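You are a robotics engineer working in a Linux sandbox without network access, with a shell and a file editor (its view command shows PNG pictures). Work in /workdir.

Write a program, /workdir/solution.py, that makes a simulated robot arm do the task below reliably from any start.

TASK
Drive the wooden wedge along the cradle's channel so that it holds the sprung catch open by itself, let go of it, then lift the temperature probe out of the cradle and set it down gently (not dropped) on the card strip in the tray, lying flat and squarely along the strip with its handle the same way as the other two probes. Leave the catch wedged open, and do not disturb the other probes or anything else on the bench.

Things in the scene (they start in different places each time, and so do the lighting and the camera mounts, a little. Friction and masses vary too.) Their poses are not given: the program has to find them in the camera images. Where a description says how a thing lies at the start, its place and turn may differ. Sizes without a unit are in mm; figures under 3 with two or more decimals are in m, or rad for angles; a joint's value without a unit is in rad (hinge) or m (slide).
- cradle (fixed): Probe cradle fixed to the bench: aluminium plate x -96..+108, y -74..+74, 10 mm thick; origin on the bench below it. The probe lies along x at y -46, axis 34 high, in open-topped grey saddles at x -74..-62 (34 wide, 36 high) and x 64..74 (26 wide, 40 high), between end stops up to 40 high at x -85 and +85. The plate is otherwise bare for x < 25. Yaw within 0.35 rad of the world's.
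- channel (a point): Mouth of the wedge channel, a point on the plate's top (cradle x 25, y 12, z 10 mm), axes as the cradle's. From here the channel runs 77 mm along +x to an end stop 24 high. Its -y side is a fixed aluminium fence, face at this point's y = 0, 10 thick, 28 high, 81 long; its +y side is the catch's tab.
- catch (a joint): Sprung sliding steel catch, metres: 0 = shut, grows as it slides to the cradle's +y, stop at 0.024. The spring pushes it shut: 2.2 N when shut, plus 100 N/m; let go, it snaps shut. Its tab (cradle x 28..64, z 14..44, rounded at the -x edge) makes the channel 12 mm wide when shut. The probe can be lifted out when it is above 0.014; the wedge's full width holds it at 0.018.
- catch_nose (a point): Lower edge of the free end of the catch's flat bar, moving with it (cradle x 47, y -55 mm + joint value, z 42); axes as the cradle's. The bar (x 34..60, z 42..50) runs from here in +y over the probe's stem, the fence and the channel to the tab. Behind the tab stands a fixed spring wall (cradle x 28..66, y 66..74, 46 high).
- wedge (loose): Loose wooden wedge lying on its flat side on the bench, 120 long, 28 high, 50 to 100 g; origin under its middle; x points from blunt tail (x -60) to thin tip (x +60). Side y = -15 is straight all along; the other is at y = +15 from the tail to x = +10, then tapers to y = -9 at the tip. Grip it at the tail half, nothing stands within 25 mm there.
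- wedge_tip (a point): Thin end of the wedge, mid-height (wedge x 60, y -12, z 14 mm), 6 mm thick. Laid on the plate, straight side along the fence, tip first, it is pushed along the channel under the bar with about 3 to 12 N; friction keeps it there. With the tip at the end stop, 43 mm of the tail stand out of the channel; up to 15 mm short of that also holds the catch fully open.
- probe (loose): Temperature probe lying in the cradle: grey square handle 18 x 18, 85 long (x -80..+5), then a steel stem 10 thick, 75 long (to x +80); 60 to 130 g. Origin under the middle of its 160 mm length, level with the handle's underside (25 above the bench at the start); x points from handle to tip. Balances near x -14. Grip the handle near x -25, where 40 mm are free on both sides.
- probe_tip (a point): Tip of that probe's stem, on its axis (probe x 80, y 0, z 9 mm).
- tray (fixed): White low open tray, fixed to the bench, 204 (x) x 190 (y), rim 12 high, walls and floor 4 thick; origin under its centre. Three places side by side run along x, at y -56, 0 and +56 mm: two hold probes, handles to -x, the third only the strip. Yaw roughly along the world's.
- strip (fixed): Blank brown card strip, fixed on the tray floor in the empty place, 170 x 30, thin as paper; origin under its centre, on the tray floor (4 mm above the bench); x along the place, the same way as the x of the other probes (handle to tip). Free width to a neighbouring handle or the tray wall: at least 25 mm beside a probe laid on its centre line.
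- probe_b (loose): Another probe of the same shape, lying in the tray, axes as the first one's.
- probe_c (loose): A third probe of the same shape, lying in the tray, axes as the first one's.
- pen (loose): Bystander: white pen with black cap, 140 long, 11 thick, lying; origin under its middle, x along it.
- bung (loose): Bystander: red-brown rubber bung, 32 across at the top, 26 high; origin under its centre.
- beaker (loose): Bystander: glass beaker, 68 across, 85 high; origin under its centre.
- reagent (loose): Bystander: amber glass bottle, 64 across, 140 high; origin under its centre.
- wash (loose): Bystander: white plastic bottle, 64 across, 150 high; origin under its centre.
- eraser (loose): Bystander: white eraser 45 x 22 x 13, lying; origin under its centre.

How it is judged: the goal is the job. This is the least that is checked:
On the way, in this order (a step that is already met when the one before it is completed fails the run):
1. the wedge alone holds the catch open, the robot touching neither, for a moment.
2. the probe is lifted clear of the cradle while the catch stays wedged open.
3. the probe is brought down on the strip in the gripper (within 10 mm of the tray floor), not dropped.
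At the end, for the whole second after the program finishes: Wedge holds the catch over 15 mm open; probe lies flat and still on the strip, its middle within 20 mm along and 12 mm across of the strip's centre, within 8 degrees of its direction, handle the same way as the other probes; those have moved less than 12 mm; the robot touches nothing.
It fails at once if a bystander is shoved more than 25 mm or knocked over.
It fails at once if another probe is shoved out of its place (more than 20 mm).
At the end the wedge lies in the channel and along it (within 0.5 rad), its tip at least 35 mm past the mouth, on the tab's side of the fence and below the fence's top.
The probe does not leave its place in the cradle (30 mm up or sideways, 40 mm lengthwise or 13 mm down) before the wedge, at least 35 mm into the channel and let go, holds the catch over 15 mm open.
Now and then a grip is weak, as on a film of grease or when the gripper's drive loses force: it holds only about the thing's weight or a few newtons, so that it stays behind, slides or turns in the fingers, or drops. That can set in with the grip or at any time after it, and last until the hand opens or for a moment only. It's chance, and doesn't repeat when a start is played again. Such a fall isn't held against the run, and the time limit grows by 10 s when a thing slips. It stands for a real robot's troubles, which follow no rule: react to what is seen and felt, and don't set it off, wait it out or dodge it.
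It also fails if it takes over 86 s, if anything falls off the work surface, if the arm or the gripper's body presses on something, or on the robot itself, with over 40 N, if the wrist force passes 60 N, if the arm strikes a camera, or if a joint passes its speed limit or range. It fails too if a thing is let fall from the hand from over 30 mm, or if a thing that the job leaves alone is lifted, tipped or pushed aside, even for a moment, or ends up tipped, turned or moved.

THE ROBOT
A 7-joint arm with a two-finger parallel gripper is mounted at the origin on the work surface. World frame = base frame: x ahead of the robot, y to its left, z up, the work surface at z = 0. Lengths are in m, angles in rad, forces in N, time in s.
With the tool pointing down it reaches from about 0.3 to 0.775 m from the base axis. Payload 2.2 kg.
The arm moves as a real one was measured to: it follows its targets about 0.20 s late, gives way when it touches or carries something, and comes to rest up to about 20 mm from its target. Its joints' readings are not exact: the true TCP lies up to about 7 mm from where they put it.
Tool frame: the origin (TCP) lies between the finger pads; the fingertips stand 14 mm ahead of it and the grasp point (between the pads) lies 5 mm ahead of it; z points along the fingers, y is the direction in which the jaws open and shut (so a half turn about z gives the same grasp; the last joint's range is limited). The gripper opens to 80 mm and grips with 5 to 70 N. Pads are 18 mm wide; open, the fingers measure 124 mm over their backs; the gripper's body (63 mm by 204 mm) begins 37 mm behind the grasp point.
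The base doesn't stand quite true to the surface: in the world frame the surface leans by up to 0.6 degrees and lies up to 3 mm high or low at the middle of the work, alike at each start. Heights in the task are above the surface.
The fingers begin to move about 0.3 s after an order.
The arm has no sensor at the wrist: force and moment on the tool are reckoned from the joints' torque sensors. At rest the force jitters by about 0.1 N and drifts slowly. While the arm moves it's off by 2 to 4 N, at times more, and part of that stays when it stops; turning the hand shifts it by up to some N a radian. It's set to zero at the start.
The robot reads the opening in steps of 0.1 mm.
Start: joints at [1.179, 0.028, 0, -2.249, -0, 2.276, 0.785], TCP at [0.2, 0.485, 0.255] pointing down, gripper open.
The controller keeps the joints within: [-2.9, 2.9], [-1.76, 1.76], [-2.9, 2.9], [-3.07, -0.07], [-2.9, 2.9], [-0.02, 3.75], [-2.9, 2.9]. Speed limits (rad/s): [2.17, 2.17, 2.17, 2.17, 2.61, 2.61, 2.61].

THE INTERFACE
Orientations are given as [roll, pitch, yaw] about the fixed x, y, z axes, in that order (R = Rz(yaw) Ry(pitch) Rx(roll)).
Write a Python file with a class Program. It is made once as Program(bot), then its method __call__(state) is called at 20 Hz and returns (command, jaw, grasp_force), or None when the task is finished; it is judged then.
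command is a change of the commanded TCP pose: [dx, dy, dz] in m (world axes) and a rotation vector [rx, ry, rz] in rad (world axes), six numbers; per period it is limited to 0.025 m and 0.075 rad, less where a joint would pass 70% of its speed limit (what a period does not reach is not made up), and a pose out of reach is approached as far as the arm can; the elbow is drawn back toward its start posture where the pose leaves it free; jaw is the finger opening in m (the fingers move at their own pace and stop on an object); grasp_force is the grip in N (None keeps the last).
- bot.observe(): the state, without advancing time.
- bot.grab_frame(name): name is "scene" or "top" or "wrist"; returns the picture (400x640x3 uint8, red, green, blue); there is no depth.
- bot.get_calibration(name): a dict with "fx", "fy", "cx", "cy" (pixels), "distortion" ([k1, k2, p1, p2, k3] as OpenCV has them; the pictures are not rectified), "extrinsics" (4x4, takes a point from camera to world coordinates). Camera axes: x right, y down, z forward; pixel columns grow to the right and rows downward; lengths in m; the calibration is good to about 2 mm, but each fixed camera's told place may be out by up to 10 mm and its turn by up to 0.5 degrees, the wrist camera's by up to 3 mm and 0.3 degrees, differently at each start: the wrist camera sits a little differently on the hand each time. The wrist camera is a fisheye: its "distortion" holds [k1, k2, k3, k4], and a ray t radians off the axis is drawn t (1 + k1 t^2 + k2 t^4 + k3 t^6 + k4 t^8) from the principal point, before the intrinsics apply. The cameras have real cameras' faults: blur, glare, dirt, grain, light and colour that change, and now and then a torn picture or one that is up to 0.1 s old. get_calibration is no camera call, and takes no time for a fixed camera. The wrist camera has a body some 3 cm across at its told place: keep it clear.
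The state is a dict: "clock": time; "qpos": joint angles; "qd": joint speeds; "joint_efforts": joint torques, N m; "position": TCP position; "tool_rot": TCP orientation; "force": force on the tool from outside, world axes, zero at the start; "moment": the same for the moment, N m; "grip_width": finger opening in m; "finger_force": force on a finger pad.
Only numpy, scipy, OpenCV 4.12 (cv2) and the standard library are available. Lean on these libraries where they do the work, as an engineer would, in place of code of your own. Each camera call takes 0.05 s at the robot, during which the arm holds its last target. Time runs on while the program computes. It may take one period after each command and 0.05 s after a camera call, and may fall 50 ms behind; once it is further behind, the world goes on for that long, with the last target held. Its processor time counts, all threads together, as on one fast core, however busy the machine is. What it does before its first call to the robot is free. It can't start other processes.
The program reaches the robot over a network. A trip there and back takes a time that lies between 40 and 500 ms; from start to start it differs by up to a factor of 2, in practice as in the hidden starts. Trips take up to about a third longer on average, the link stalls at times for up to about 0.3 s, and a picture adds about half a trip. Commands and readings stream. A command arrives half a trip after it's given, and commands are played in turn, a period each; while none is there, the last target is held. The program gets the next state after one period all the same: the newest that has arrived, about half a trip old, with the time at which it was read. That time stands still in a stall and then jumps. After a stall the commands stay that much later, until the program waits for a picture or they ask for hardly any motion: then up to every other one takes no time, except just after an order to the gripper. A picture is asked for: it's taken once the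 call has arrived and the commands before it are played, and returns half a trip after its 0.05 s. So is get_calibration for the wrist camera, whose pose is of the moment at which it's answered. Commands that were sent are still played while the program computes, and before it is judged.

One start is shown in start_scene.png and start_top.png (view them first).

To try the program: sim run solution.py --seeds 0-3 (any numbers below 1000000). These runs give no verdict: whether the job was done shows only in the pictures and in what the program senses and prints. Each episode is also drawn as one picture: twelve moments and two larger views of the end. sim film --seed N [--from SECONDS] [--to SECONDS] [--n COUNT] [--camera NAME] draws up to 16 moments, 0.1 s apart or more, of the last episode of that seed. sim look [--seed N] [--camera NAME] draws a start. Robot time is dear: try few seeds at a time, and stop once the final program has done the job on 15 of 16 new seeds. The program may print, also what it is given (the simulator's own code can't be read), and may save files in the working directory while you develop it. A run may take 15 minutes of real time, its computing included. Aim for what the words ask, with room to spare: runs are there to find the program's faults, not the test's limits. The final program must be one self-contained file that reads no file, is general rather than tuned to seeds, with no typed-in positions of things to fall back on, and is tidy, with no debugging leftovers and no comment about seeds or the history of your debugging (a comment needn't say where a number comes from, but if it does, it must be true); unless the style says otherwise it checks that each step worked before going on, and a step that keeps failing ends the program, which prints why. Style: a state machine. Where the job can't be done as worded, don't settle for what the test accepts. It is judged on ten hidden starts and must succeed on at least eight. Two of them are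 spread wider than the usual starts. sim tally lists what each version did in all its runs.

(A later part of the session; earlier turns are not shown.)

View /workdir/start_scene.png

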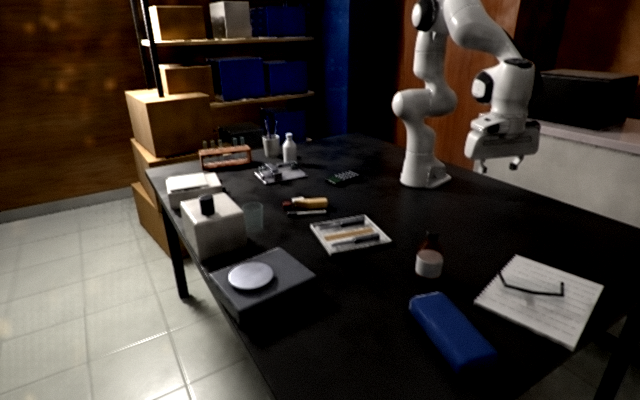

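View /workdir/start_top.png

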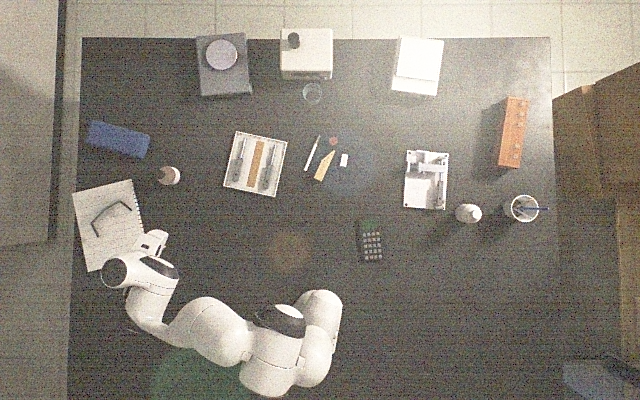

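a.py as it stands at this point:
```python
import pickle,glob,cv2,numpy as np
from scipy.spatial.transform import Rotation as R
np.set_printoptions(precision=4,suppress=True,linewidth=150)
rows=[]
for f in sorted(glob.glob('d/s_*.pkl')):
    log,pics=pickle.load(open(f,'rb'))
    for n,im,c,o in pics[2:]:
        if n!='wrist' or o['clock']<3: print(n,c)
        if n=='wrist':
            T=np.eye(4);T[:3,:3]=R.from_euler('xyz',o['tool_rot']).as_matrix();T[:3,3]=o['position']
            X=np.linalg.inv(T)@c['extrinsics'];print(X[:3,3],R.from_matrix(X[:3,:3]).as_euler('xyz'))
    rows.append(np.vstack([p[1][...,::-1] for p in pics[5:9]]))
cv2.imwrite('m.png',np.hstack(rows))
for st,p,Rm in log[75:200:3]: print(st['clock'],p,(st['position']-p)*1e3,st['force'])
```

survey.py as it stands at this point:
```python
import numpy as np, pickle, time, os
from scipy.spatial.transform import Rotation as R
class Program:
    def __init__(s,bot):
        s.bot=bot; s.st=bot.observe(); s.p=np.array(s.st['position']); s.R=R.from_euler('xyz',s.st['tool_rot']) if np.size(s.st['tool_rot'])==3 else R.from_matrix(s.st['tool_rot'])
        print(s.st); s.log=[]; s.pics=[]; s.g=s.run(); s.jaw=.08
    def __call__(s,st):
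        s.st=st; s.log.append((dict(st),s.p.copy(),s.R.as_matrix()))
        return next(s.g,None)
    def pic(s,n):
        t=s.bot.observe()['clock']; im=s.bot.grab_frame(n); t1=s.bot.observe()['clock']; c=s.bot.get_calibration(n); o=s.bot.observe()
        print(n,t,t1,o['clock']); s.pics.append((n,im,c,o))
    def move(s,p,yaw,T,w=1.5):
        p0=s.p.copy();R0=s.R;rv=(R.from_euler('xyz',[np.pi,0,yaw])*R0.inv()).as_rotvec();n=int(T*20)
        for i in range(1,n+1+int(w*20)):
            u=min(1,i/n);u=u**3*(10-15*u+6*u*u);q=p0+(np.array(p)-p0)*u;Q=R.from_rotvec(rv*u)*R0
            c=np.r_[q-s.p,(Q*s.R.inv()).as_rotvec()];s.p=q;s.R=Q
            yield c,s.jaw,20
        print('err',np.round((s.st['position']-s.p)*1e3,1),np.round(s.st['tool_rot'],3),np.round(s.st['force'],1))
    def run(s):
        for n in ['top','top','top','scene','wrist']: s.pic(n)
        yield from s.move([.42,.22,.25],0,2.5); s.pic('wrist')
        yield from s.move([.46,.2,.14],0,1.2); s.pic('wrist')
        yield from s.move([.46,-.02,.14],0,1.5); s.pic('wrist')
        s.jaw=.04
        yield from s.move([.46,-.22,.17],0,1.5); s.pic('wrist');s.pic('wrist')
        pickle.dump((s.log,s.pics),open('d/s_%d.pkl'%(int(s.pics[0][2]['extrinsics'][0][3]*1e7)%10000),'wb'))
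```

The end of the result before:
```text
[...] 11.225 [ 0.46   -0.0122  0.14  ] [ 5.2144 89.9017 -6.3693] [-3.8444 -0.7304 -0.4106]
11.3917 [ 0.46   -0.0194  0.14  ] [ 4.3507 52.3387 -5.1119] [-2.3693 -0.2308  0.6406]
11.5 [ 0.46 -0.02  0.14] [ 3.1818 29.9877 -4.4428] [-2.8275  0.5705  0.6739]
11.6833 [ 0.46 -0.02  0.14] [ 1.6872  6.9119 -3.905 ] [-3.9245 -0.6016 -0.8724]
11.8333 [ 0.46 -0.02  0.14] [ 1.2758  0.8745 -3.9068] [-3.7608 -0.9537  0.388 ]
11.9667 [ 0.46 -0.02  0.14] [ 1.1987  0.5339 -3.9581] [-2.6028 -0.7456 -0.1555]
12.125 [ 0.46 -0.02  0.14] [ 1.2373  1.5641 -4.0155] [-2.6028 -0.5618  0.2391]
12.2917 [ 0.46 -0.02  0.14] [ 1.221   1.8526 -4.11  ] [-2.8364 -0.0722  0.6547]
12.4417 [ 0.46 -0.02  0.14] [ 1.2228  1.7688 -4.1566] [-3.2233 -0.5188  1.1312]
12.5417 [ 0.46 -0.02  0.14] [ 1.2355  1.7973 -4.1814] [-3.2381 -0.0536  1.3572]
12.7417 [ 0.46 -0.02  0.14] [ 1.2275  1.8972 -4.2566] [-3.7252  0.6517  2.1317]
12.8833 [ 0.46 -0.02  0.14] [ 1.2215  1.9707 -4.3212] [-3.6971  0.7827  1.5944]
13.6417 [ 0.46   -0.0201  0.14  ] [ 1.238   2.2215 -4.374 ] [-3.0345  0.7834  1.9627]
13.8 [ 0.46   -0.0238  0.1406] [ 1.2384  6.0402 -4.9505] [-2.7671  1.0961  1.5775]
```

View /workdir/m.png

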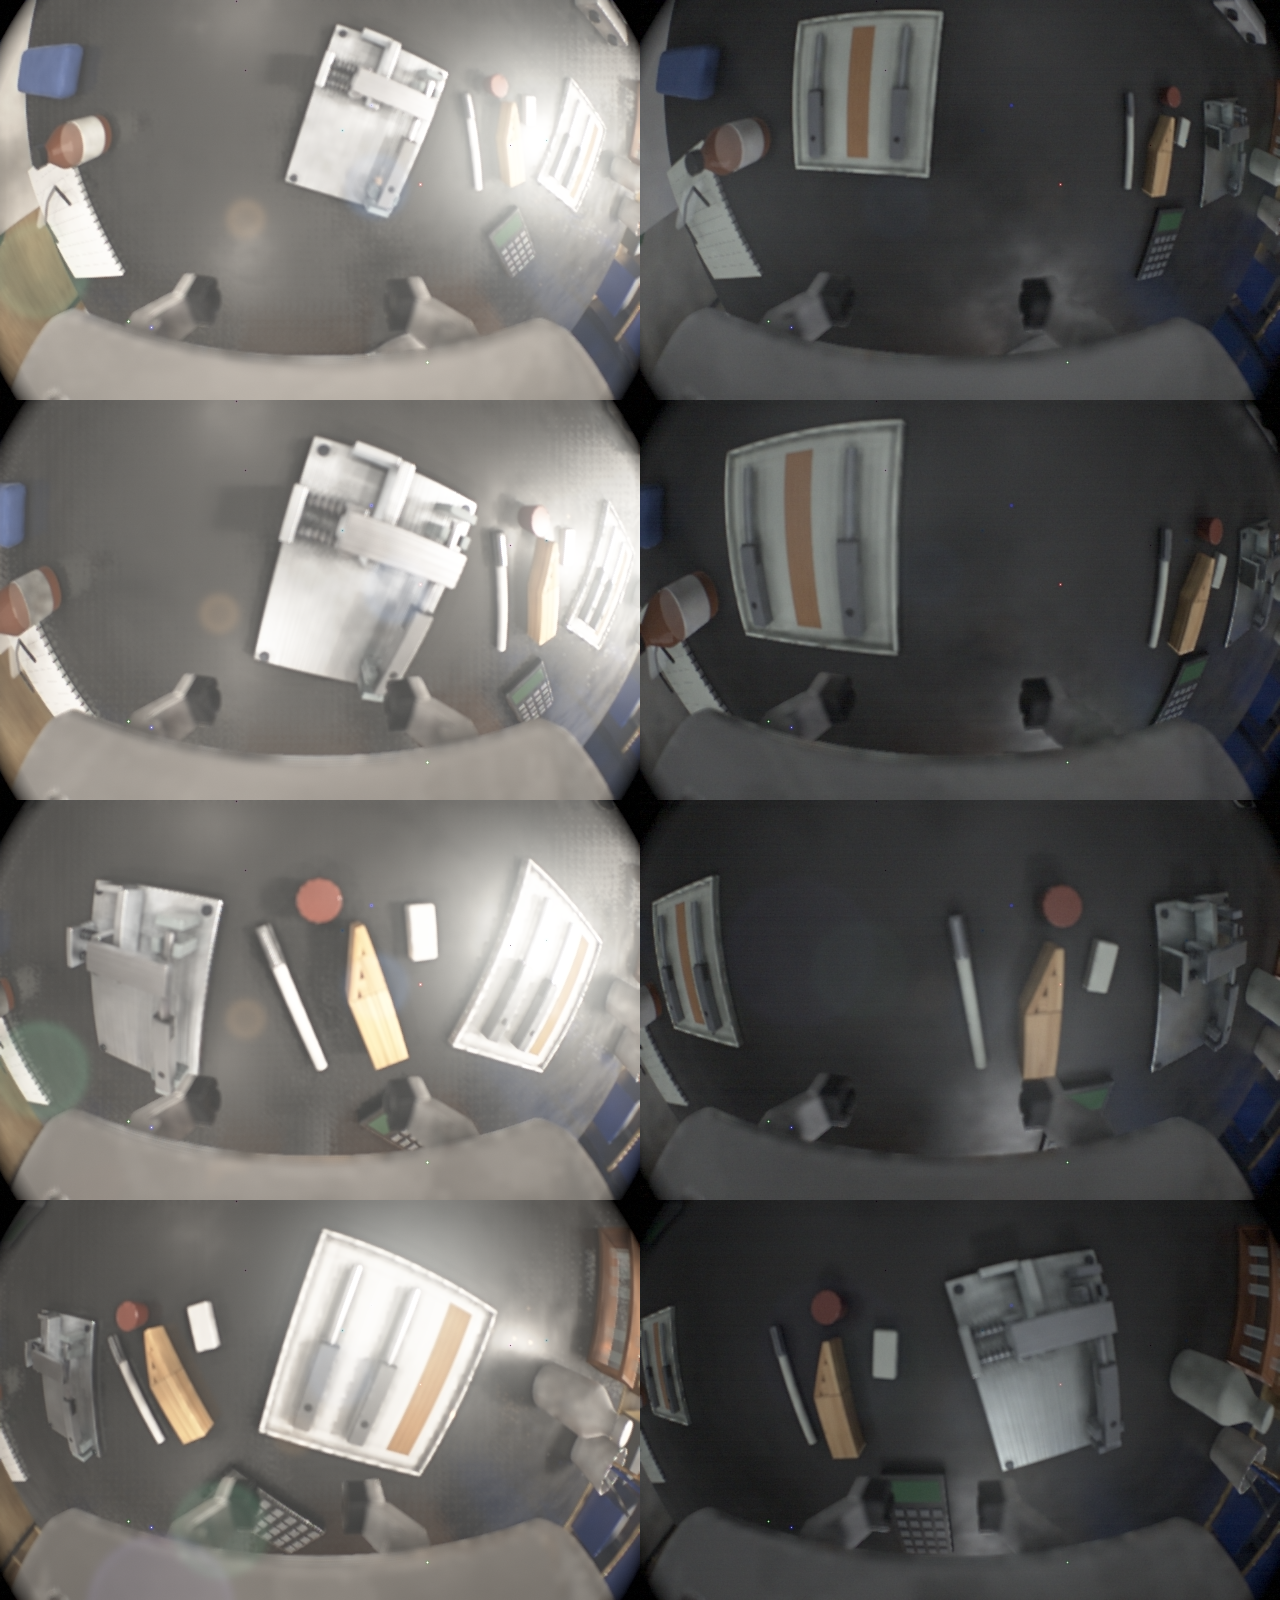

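```bash
cd /workdir; cat > a.py <<'E'
import pickle,glob,cv2,numpy as np
a=pickle.load(open('d/s_383.pkl','rb'))[1];b=pickle.load(open('d/s_580.pkl','rb'))[1]
z=lambda im,g=1:cv2.resize(np.clip(im[...,::-1]*float(g),0,255).astype('uint8'),None,fx=2.8,fy=2.8,interpolation=cv2.INTER_CUBIC)
cv2.imwrite('m.png',np.vstack([np.hstack([z(a[6][1][25:305,220:500]),z(b[8][1][10:290,260:540],1.5)]),np.hstack([z(a[7][1][50:330,20:300]),z(b[6][1][0:280,30:310],1.5)])]))
E
python3 a.py; sim film --seed 1 --from 15 --to 17 --n 2
```

View /workdir/m.png

View /workdir/pics/film_2_1.png

```text
picture: /workdir/pics/part_0_1.png
```

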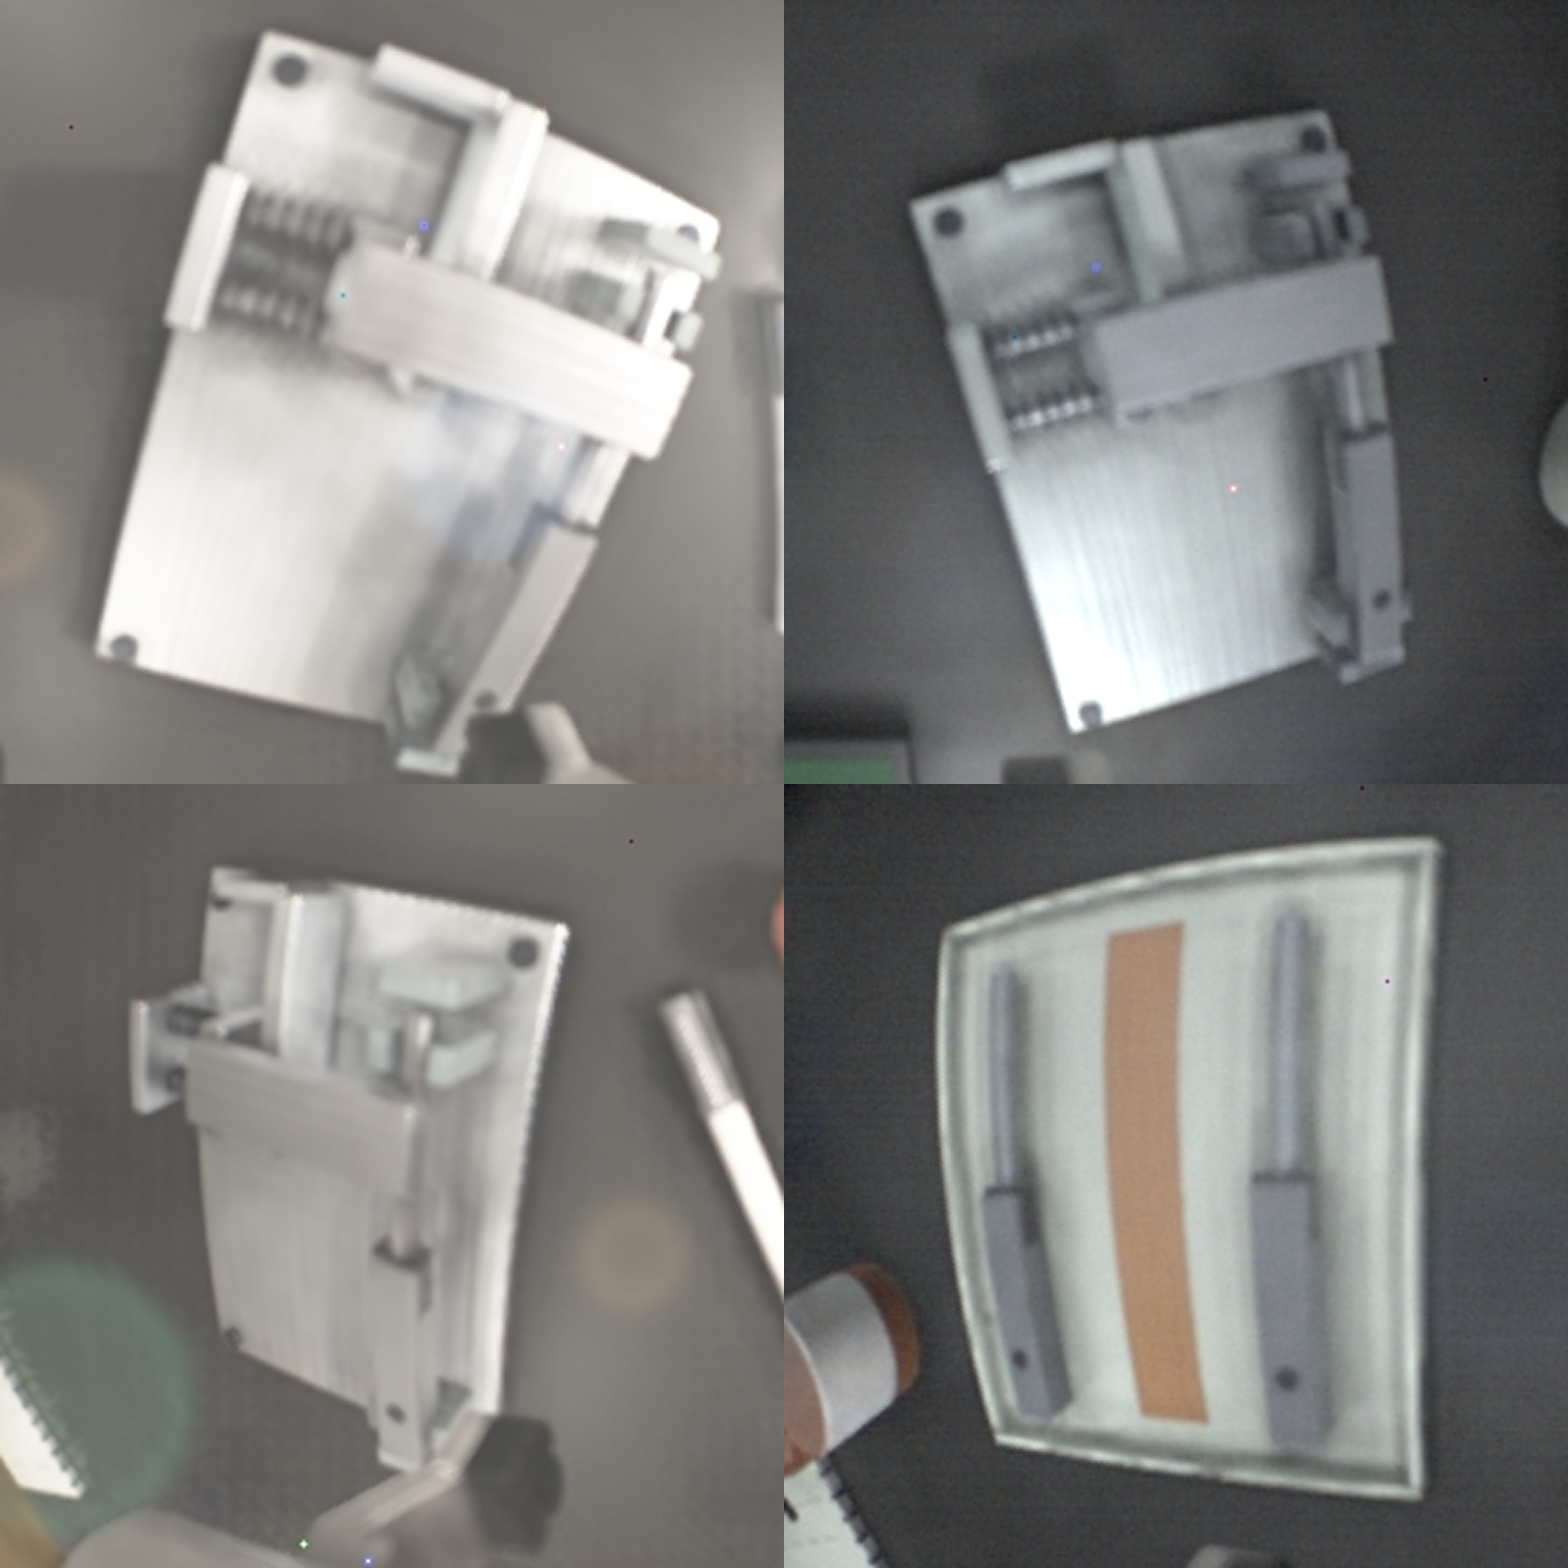

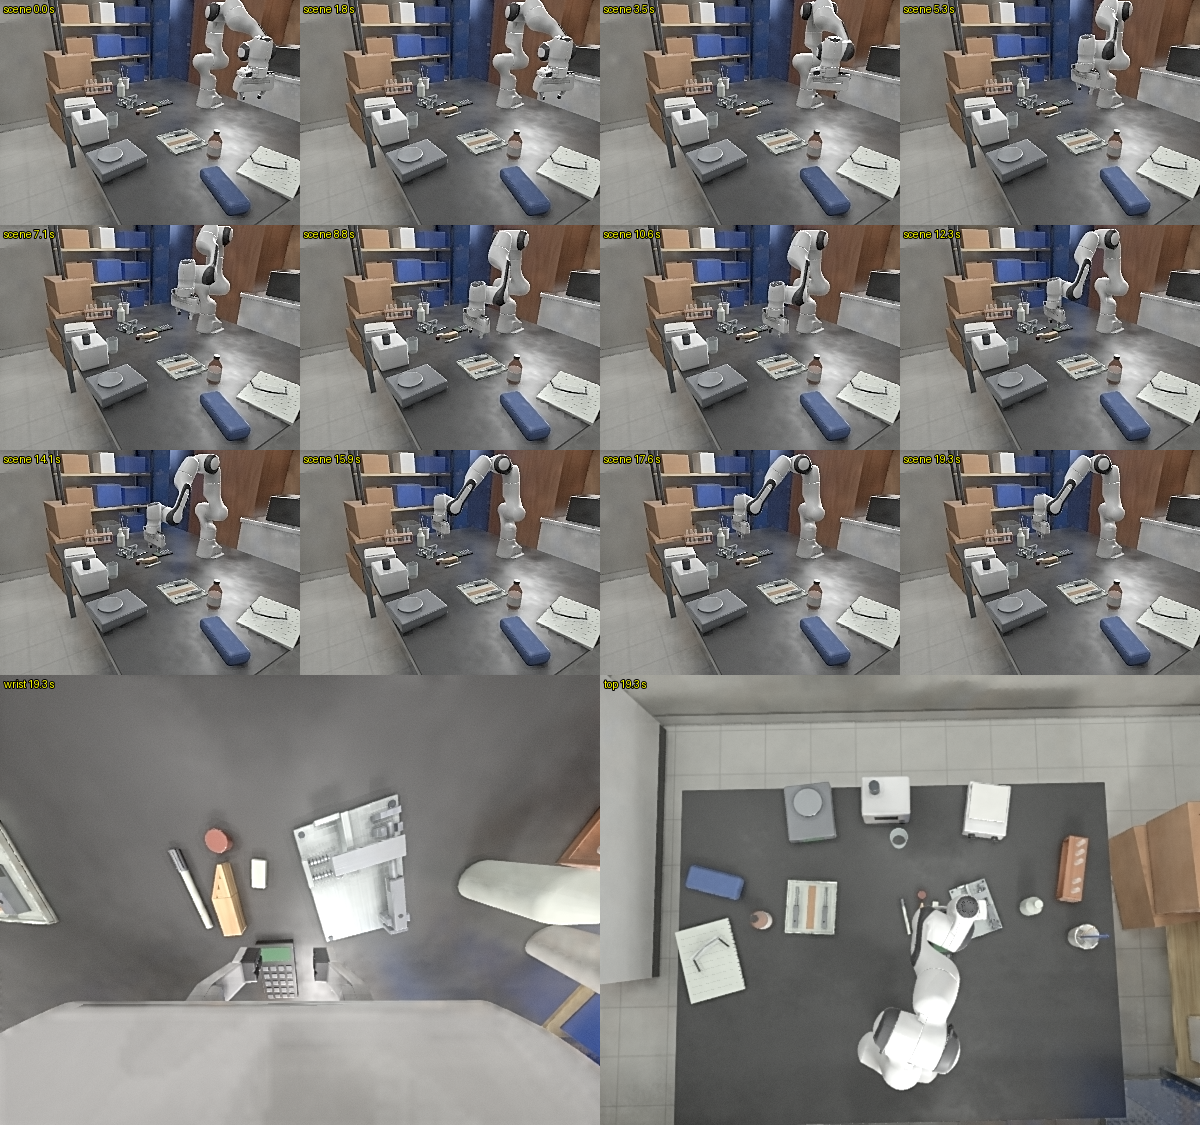

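```bash
cd /workdir; python3 - <<'E'
s=open('survey.py').read()
s=s.replace("print(s.st); ","").replace("def move(s,p,yaw,T,w=1.5)","def move(s,p,yaw,T,w=.6,pitch=0)").replace("[np.pi,0,yaw]","[np.pi,pitch,yaw]").replace("print(n,t,t1,o['clock']); ","")
s=s[:s.index("    def run")]+'''    def run(s):
        s.pic('top')
        yield from s.move([.47,0,.30],0,2.0,pitch=-.25); s.pic('wrist')
        pickle.dump((s.log,s.pics),open('d/o_%d.pkl'%(int(s.pics[0][2]['extrinsics'][0][3]*1e7)%10000),'wb'))
'''
open('survey2.py','w').write(s)
E
sim run survey2.py --seeds 2-9 | grep -v drawn | head -8
cat > vision.py <<'E'
"""Wedge the cradle's catch open, then move the probe onto the strip in the tray.

Things are found by matching their outlines in the pictures and then fitting their solid
models to the edges seen by the wrist camera. A state machine (Program) does the job.
Poses are 4x4 matrices; lengths are in m unless multiplied by MM.
"""
from collections import deque, namedtuple

import cv2
import numpy as np
from scipy.optimize import least_squares
from scipy.spatial import ConvexHull
from scipy.spatial.transform import Rotation

cv2.setNumThreads(1)

MM = 1e-3
PERIOD = 0.05


# ---------------------------------------------------------------- geometry

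def pose(x=0.0, y=0.0, z=0.0, roll=0.0, pitch=0.0, yaw=0.0):
    out = np.eye(4)
    out[:3, :3] = Rotation.from_euler("xyz", [roll, pitch, yaw]).as_matrix()
    out[:3, 3] = x, y, z
    return out


def shift(x=0.0, y=0.0, z=0.0):
    """A translation given in mm."""
    return pose(x * MM, y * MM, z * MM)


def relative(frame, other):
    """The pose `other` as seen from `frame`."""
    return np.linalg.solve(frame, other)


def transform(frame, points):
    return np.asarray(points) @ frame[:3, :3].T + frame[:3, 3]


def yaw_of(frame):
    return np.arctan2(-frame[0, 1], frame[1, 1])


def pitch_of(frame):
    return np.arctan2(-frame[2, 0], frame[2, 2])


def levelled(frame):
    return pose(*frame[:3, 3], yaw=yaw_of(frame))


def difference(goal, start):
    """Translation and rotation vector, in world axes, that take `start` to `goal`."""
    turn = Rotation.from_matrix(goal[:3, :3] @ start[:3, :3].T).as_rotvec()
    return np.r_[goal[:3, 3] - start[:3, 3], turn]


def displaced(start, change):
    """The inverse of difference()."""
    out = start.copy()
    out[:3, :3] = cv2.Rodrigues(np.array(change[3:6], float))[0] @ start[:3, :3]
    out[:3, 3] += change[:3]
    return out


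class Solid:
    """A convex piece of a thing, from its corners in mm. An unused one only hides others."""

    def __init__(self, corners, used=True, spacing=4 * MM):
        hull = ConvexHull(np.array(corners, float) * MM)
        self.planes, self.used = hull.equations, used
        points, tangents, faces = [], [], []
        for face, neighbours in enumerate(hull.neighbors):
            for opposite, other in enumerate(neighbours):
                if other < face or np.allclose(self.planes[face], self.planes[other]):
                    continue
                a, b = hull.points[np.delete(hull.simplices[face], opposite)]
                length = np.linalg.norm(b - a)
                count = max(1, int(length / spacing))
                points += [a + (b - a) * (i + 0.5) / count for i in range(count)]
                tangents += [(b - a) / length] * count
                faces += [(face, other)] * count
        self.points, self.tangents, self.faces = map(np.array, (points, tangents, faces))
        self.centre = hull.points.mean(axis=0)

    def contour(self, eye):
        """Samples of the outline seen from `eye`: (point, point ahead on the edge, centre)."""
        front = self.planes @ np.r_[eye, 1] > 0
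        keep = front[self.faces[:, 0]] != front[self.faces[:, 1]]
        points = self.points[keep]
        return np.stack([points, points + self.tangents[keep] * MM,
                         np.broadcast_to(self.centre, points.shape)], axis=1)

    def hides(self, points, eye):
        """Which of the lines of sight from `points` to `eye` pass through the solid."""
        height = points @ self.planes[:, :3].T + self.planes[:, 3] + 0.05 * MM
        slope = (eye - points) @ self.planes[:, :3].T + 1e-12
        crossing = -height / slope
        enter = np.where(slope < 0, crossing, 0).max(axis=1)
        leave = np.where(slope > 0, crossing, 1).min(axis=1)
        return enter < leave


def rectangle(x0, x1, y0, y1):
    return [(x0, y0), (x1, y0), (x1, y1), (x0, y1)]


def circle(x, y, radius):
    return [(x + radius * np.cos(a), y + radius * np.sin(a)) for a in np.arange(12) * np.pi / 6]


def prism(outline, z0, z1, used=True):
    return Solid([(x, y, z) for x, y in outline for z in (z0, z1)], used)


def box(x0, x1, y0, y1, z0, z1, used=True):
    return prism(rectangle(x0, x1, y0, y1), z0, z1, used)


# ---------------------------------------------------------------- the things

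# outline (mm, anticlockwise) at `height` (mm) serves the search, solids serve the fit.
# tint: the mix of red, green and blue in which the thing outshines its surroundings, if any.
Model = namedtuple("Model", "outline height tint solids")
BRIGHT = np.float32([1, 1, 1]) / 3
BROWN = np.float32([1, 0, -1])

WEDGE_OUTLINE = [(-60, -15), (60, -15), (60, -9), (10, 15), (-60, 15)]
WEDGE = Model(WEDGE_OUTLINE, 24, BROWN, [prism(WEDGE_OUTLINE, 0, 28)])
PROBE = Model(
    [(-80, -9), (5, -9), (5, -5), (80, -5), (80, 5), (5, 5), (5, 9), (-80, 9)], 13, None,
    [box(-80, 5, -9, 9, 0, 18), Solid([(x, y, z) for x in (5, 80) for y, z in circle(0, 9, 5)])])
CRADLE = Model(rectangle(-96, 108, -74, 74), 10, BRIGHT, [
    box(-96, 108, -74, 74, 0, 10),                      # plate
    box(25, 106, 2, 12, 10, 28),                        # fence
    box(28, 66, 66, 74, 10, 46),                        # spring wall
    box(102, 108, 12, 46, 10, 24, used=False),          # channel's end stop
    box(-74, -62, -63, -55, 10, 36, used=False),        # cheeks of the saddles
    box(-74, -62, -37, -29, 10, 36, used=False),
    box(64, 74, -59, -51, 10, 40, used=False),
    box(64, 74, -41, -33, 10, 40, used=False),
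    box(-89, -82, -59, -33, 10, 40, used=False),        # probe's end stops
    box(82, 89, -59, -33, 10, 40, used=False)])
CATCH = Model(None, None, None, [box(34, 60, -55, 34, 42, 50), box(28, 64, 24, 36, 14, 44, used=False)])
TRAY = Model(rectangle(-102, 102, -95, 95), 12, BRIGHT, [box(-102, 102, -95, 95, 0, 12)])
STRIP = Model(rectangle(-85, 85, -15, 15), 0, BROWN, [box(-85, 85, -15, 15, 0, 0.2)])


# ---------------------------------------------------------------- vision

Fit = namedtuple("Fit", "pose support")     # support: share of the outline that lies on an edge


class View:
    """One picture and the camera that took it; for the wrist camera also the hand's state."""

    def __init__(self, picture, calibration, tool=None, opening=None):
        self.image = cv2.GaussianBlur(cv2.medianBlur(picture, 3).astype(np.float32), (0, 0), 0.7)
        self.camera = np.array(calibration["extrinsics"])
        self.focal = np.array([calibration["fx"], calibration["fy"]])
        self.centre = np.array([calibration["cx"], calibration["cy"]])
        self.distortion = np.array(calibration["distortion"])
        self.tool = tool
        self.clear = np.zeros(picture.shape[:2], np.uint8)
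        self.clear[3:-3, 3:-3] = 1
        if tool is not None:
            self._mask_hand(opening / MM / 2)

    def _mask_hand(self, half):
        for side in (-1, 1):
            finger = [(x, side * (half + y), z) for x in (-13, 13)
                      for y, z in ((-2, 17), (18, 17), (-2, -32), (30, -32))]
            corners = self.project(transform(self.tool, np.array(finger) * MM))
            cv2.fillConvexPoly(self.clear, cv2.convexHull(np.int32(corners)), 0)
        brim = np.array([(32, y, -32) for y in np.linspace(-102, 102, 21)]) * MM
        brim = self.project(transform(self.tool, brim))
        cv2.fillPoly(self.clear, [np.int32(np.vstack([brim, brim[::-1] + (0, 400)]))], 0)

    def project(self, points):
        x, y, z = np.moveaxis((points - self.camera[:3, 3]) @ self.camera[:3, :3], -1, 0)
        across = np.hypot(x, y) + 1e-12
        if self.tool is None:
            radius, terms = np.minimum(across / z, 1.0), self.distortion[[4, 1, 0]]
        else:
            radius, terms = np.arctan2(across, z), self.distortion[::-1]
        scale = radius * np.polyval(np.r_[terms, 1], radius ** 2) / across
        return np.stack([x * scale, y * scale], axis=-1) * self.focal + self.centre

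    def sample(self, pixels):
        """Colours at a 2-D array of pixel positions, and whether the hand leaves them clear."""
        pixels = pixels.astype(np.float32)
        return (cv2.remap(self.image, pixels, None, cv2.INTER_LINEAR, borderMode=cv2.BORDER_REPLICATE),
                cv2.remap(self.clear, pixels, None, cv2.INTER_NEAREST))

    def match(self, model, grid, yaws):
        """How well the model's outline matches, for each yaw and each point of a level grid."""
        step = grid[1, 0, 0] - grid[0, 0, 0]
        colours, clear = self.sample(self.project(grid + (0, 0, model.height * MM)))
        plan = cv2.GaussianBlur(colours @ (BRIGHT if model.tint is None else model.tint), (0, 0), 0.8)
        slope = cv2.Sobel(plan, -1, 0, 1, scale=1 / 8) + 1j * cv2.Sobel(plan, -1, 1, 0, scale=1 / 8)
        order = 2 if model.tint is None else 1      # doubled angles ignore an edge's polarity
        size = np.abs(slope) + 1e-6
        field = (slope / size) ** order * size / (size + 3) * clear
        field = cv2.GaussianBlur(np.float32(np.dstack([field.real, field.imag])), (0, 0), 0.8)
        corners = np.array(model.outline) @ (1, 1j) * MM / step
        points, inward = [], []
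        for a, b in zip(corners, np.roll(corners, -1)):
            count = max(1, round(abs(b - a) / 4))
            points += [a + (b - a) * (i + 0.5) / count for i in range(count)]
            inward += [1j * (b - a) / abs(b - a)] * count
        pad = int(np.abs(corners).max()) + 2
        real, imag = (np.pad(field[..., i], pad) for i in range(2))
        rows, columns = plan.shape
        scores = np.zeros((len(yaws), rows, columns), np.float32)
        for score, turn in zip(scores, np.exp(1j * yaws)):
            for point, normal in zip(np.array(points) * turn, (np.array(inward) * turn) ** order):
                i, j = pad + round(point.real), pad + round(point.imag)
                window = np.s_[i:i + rows, j:j + columns]
                score += cv2.addWeighted(real[window], normal.real, imag[window], normal.imag, 0)
        return scores / len(points)

    def _contour(self, model, place, others):
        """Visible outline of the model: points (model frame), pixels and outward normals."""
        eye = self.camera[:3, 3]
        local_eye = transform(np.linalg.inv(place), eye)
        samples = np.vstack([solid.contour(local_eye) for solid in model.solids if solid.used])
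        for thing, where in [(model, place), *others]:
            points = transform(relative(where, place), samples[:, 0])
            local_eye = transform(np.linalg.inv(where), eye)
            samples = samples[~np.any([solid.hides(points, local_eye) for solid in thing.solids], axis=0)]
        pixels, ahead, inside = np.moveaxis(self.project(transform(place, samples)), 1, 0)
        normals = (ahead - pixels)[:, ::-1] * (1, -1)
        normals /= np.linalg.norm(normals, axis=1, keepdims=True) + 1e-9
        normals[np.sum(normals * (pixels - inside), axis=1) < 0] *= -1
        return samples[:, 0], pixels, normals

    def _edges(self, model, pixels, normals, reach):
        """Per outline sample: distance to the likeliest edge, its weight, and whether in view."""
        steps = np.arange(-reach - 1, reach + 1.1, 0.5)
        lines = pixels[:, None] + steps[:, None] * normals[:, None]
        along = (normals[:, ::-1] * (1, -1))[:, None]
        profile = np.mean([self.sample(lines + k * along)[0] for k in (-2, -1, 0, 1, 2)], axis=0)
        clear = self.sample(lines)[1][:, 1:-1] > 0
        drop, steps = profile[:, :-2] - profile[:, 2:], steps[1:-1]
        strength = np.linalg.norm(drop, axis=2) / np.sqrt(3)
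        if model.tint is BROWN:
            strength = np.sqrt(strength * np.maximum(drop @ BROWN, 0))
        left, middle, right = strength[:, :-2], strength[:, 1:-1], strength[:, 2:]
        peaks = np.where((middle >= left) & (middle > right) & clear[:, 1:-1], middle, 0)
        best = np.argmax(peaks * np.exp(-(steps[1:-1] / reach) ** 2), axis=1)
        at = np.arange(len(best)), best
        vertex = (left[at] - right[at]) / np.minimum(left[at] - 2 * middle[at] + right[at], -1e-6)
        distance = steps[1:-1][best] + np.clip(vertex, -1, 1) / 4
        return distance, peaks[at] ** 2 / (peaks[at] ** 2 + 2.5 ** 2), clear[:, len(steps) // 2]

    def fit(self, model, guess, freedom, others=(), reaches=(10, 6, 3, 3)):
        """Move the model from `guess` onto the picture's edges.

        freedom: the guess's standard deviations along and about the model's own axes.
        others: (model, pose) of things that may hide it. reaches: search ranges, pixels.
        """
        def placed(v):
            return guess @ displaced(np.eye(4), v * freedom)

        def misfit(v):
            return np.sum((self.project(transform(placed(v), points)) - pixels) * normals, axis=1) - distance

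        def residuals(v):
            miss = misfit(v) / softness
            return np.r_[np.sign(miss) * np.sqrt(weight * seen * np.log1p(miss ** 2)), 2 * v]

        values = np.zeros(6)
        for reach in reaches:
            points, pixels, normals = self._contour(model, placed(values), others)
            if len(points) < 12:
                return Fit(guess, 0.0)
            distance, weight, seen = self._edges(model, pixels, normals, reach)
            if seen.sum() < 12:
                return Fit(guess, 0.0)
            softness = reach / 3
            values = least_squares(residuals, values, ftol=1e-3, max_nfev=8).x
        return Fit(placed(values), np.mean((weight * (np.abs(misfit(values)) < 1.5))[seen]))


def level_grid(x0, x1, y0, y1, z, step):
    x, y = np.meshgrid(np.arange(x0, x1, step), np.arange(y0, y1, step), indexing="ij")
    return np.dstack([x, y, np.full_like(x, z)])


def best_matches(scores, grid, yaws, count):
    """The poses of the highest distinct peaks of View.match()."""
    scores = scores.copy()
    for _ in range(count):
        k, i, j = np.unravel_index(np.argmax(scores), scores.shape)
        yield pose(*grid[i, j], yaw=yaws[k])
        scores[np.cos(yaws - yaws[k]) > 0.9, max(i - 5, 0):i + 6, max(j - 5, 0):j + 6] = -np.inf
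E
cat > dbg.py <<'E'
import cv2,numpy as np
def draw(v,items,sc=2,crop=None):
    im=v.image[...,::-1]; im=np.clip(im*min(2,235/np.percentile(im,99)),0,255).astype('uint8'); im=cv2.resize(im,None,fx=sc,fy=sc,interpolation=cv2.INTER_CUBIC)
    cs,_=cv2.findContours(cv2.resize(v.clear,None,fx=sc,fy=sc),cv2.RETR_LIST,cv2.CHAIN_APPROX_SIMPLE); cv2.drawContours(im,cs,-1,(255,100,0),1)
    for k,(m,T,o) in enumerate(items):
        for p in v._contour(m,T,o)[1]: cv2.circle(im,tuple(int(round(a)) for a in (p+.5)*sc-.5),1,[(0,0,255),(0,200,0),(255,0,255),(0,255,255)][k%4],-1)
    return im
def tile(ims,n):
    ims=list(ims)
    while len(ims)%n: ims.append(ims[0]*0)
    return np.vstack([np.hstack(ims[i:i+n]) for i in range(0,len(ims),n)])
E
cat > a.py <<'E'
import pickle,glob,time
from vision import *
from dbg import *
np.set_printoptions(precision=3,suppress=True,linewidth=150)
ims=[]
for f in sorted(glob.glob('d/o_*.pkl')):
    log,pics=pickle.load(open(f,'rb'))
    top=View(*pics[0][1:3]);o=pics[1][3];v=View(*pics[1][1:3],pose(*o['position'],*o['tool_rot']),o['grip_width'])
    g=level_grid(.2,.9,-.65,.65,0,.004);free=np.hypot(g[...,0],g[...,1]);free=(free>.3)&(free<.78);it=[];t=time.time()
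    for m,yaws,r in((TRAY,np.arange(-.7,.71,.07),.13),(CRADLE,np.arange(-.49,.5,.07),.09),(WEDGE,np.arange(-np.pi,np.pi,.1),0)):
        a=v.match(m,g,yaws);b=top.match(m,g,yaws)
        s=(a+np.array([cv2.dilate(x,np.ones((13,13))) for x in b]))*free
        c=list(best_matches(s,g,yaws,4 if m is WEDGE else 1))
        F=max((v.fit(m,x,np.array([.01,.01,.003,.003,.003,.1]),reaches=(5,3,3)) for x in c),key=lambda f:f.support)
        far=np.linalg.norm(g-F.pose[:3,3],axis=2)>.1
        print(f,F.pose[:3,3],np.array([yaw_of(F.pose),F.support,(a*free).max(),(b*free).max(),s.max(),(s*far).max()]))
        free&=np.linalg.norm(g-F.pose[:3,3],axis=2)>r;it.append((m,F.pose,()))
    print(time.time()-t);ims.append(draw(v,it,1.3))
cv2.imwrite('m.png',tile(ims,2))
E
python3 a.py
```

View /workdir/m.png

```text
seed 2: ran (4.67 s)
  peaks (forces smoothed over 0.04 s; joint_speed as a share of its limit): {'wrist_N': 1.33, 'joint_speed': 0.39}
  printed:
    err [-10.3   5.5  -3.3] [ 3.134 -0.237  0.005] [-0.8 -1.7 -0.2]
seed 3: ran (4.59 s)
  peaks (forces smoothed over 0.04 s; joint_speed as a share of its limit): {'wrist_N': 1.33, 'joint_speed': 0.39}
  printed:
    err [-10.3   5.5  -3.3] [ 3.134 -0.237  0.005] [-0.6 -2.3 -2.4]
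d/o_383.pkl [ 0.473 -0.287  0.006] [-0.343  0.863  0.622  0.881  1.5    0.964]
d/o_383.pkl [ 0.465  0.149 -0.001] [-0.311  0.821  0.692  0.825  1.517  0.725]
d/o_383.pkl [ 0.462 -0.071  0.003] [0.38  0.982 0.683 0.746 1.429 0.707]
0.24118971824645996
d/o_449.pkl [0.53  0.257 0.002] [-0.342  0.993  0.831  0.885  1.716  0.936]
d/o_449.pkl [ 0.508 -0.241  0.003] [-0.173  0.571  0.542  0.856  1.356  0.631]
d/o_449.pkl [ 0.587 -0.032  0.002] [0.251 0.973 0.748 0.517 1.258 0.638]
0.22692298889160156
d/o_4664.pkl [ 0.589 -0.164  0.001] [-0.14   0.941  0.603  0.884  1.487  1.101]
d/o_4664.pkl [0.619 0.289 0.002] [-0.107  0.88   0.71   0.813  1.51   0.765]
d/o_4664.pkl [0.487 0.077 0.003] [0.282 0.978 0.747 0.734 1.482 0.647]
0.22507667541503906
d/o_6027.pkl [0.481 0.345 0.004] [-0.26   0.996  0.826  0.883  1.681  1.063]
d/o_6027.pkl [ 0.43  -0.322  0.001] [0.047 0.667 0.546 0.859 1.397 0.591]
d/o_6027.pkl [ 0.549 -0.004  0.003] [0.364 0.99  0.794 0.748 1.538 0.673]
0.2305448055267334
d/o_634.pkl [0.625 0.329 0.004] [0.276 0.996 0.855 0.88  1.735 0.918]
d/o_634.pkl [ 0.508 -0.358 -0.   ] [0.128 0.441 0.371 0.853 1.132 0.701]
d/o_634.pkl [0.627 0.018 0.003] [0.56  0.988 0.762 0.488 1.024 0.697]
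0.2270030975341797
d/o_7807.pkl [0.538 0.377 0.004] [0.211 0.997 0.843 0.891 1.734 1.016]
d/o_7807.pkl [ 0.485 -0.309  0.001] [-0.222  0.408  0.401  0.843  1.245  0.66 ]
d/o_7807.pkl [ 0.539 -0.002  0.003] [0.136 0.99  0.79  0.766 1.556 0.697]
0.221602201461792
d/o_9418.pkl [ 0.475 -0.22   0.003] [-0.251  0.909  0.728  0.892  1.62   1.106]
d/o_9418.pkl [ 0.548  0.277 -0.002] [-0.309  0.886  0.764  0.824  1.574  0.806]
d/o_9418.pkl [ 0.506 -0.026  0.003] [0.241 0.991 0.756 0.74  1.496 0.61 ]
0.22854185104370117
d/o_9956.pkl [ 0.519 -0.378  0.006] [-0.118  0.852  0.646  0.885  1.531  1.134]
d/o_9956.pkl [0.522 0.243 0.001] [0.184 0.853 0.775 0.865 1.64  0.851]
d/o_9956.pkl [ 0.486 -0.117  0.001] [2.628 0.554 0.536 0.746 1.228 0.718]
0.23189210891723633
```

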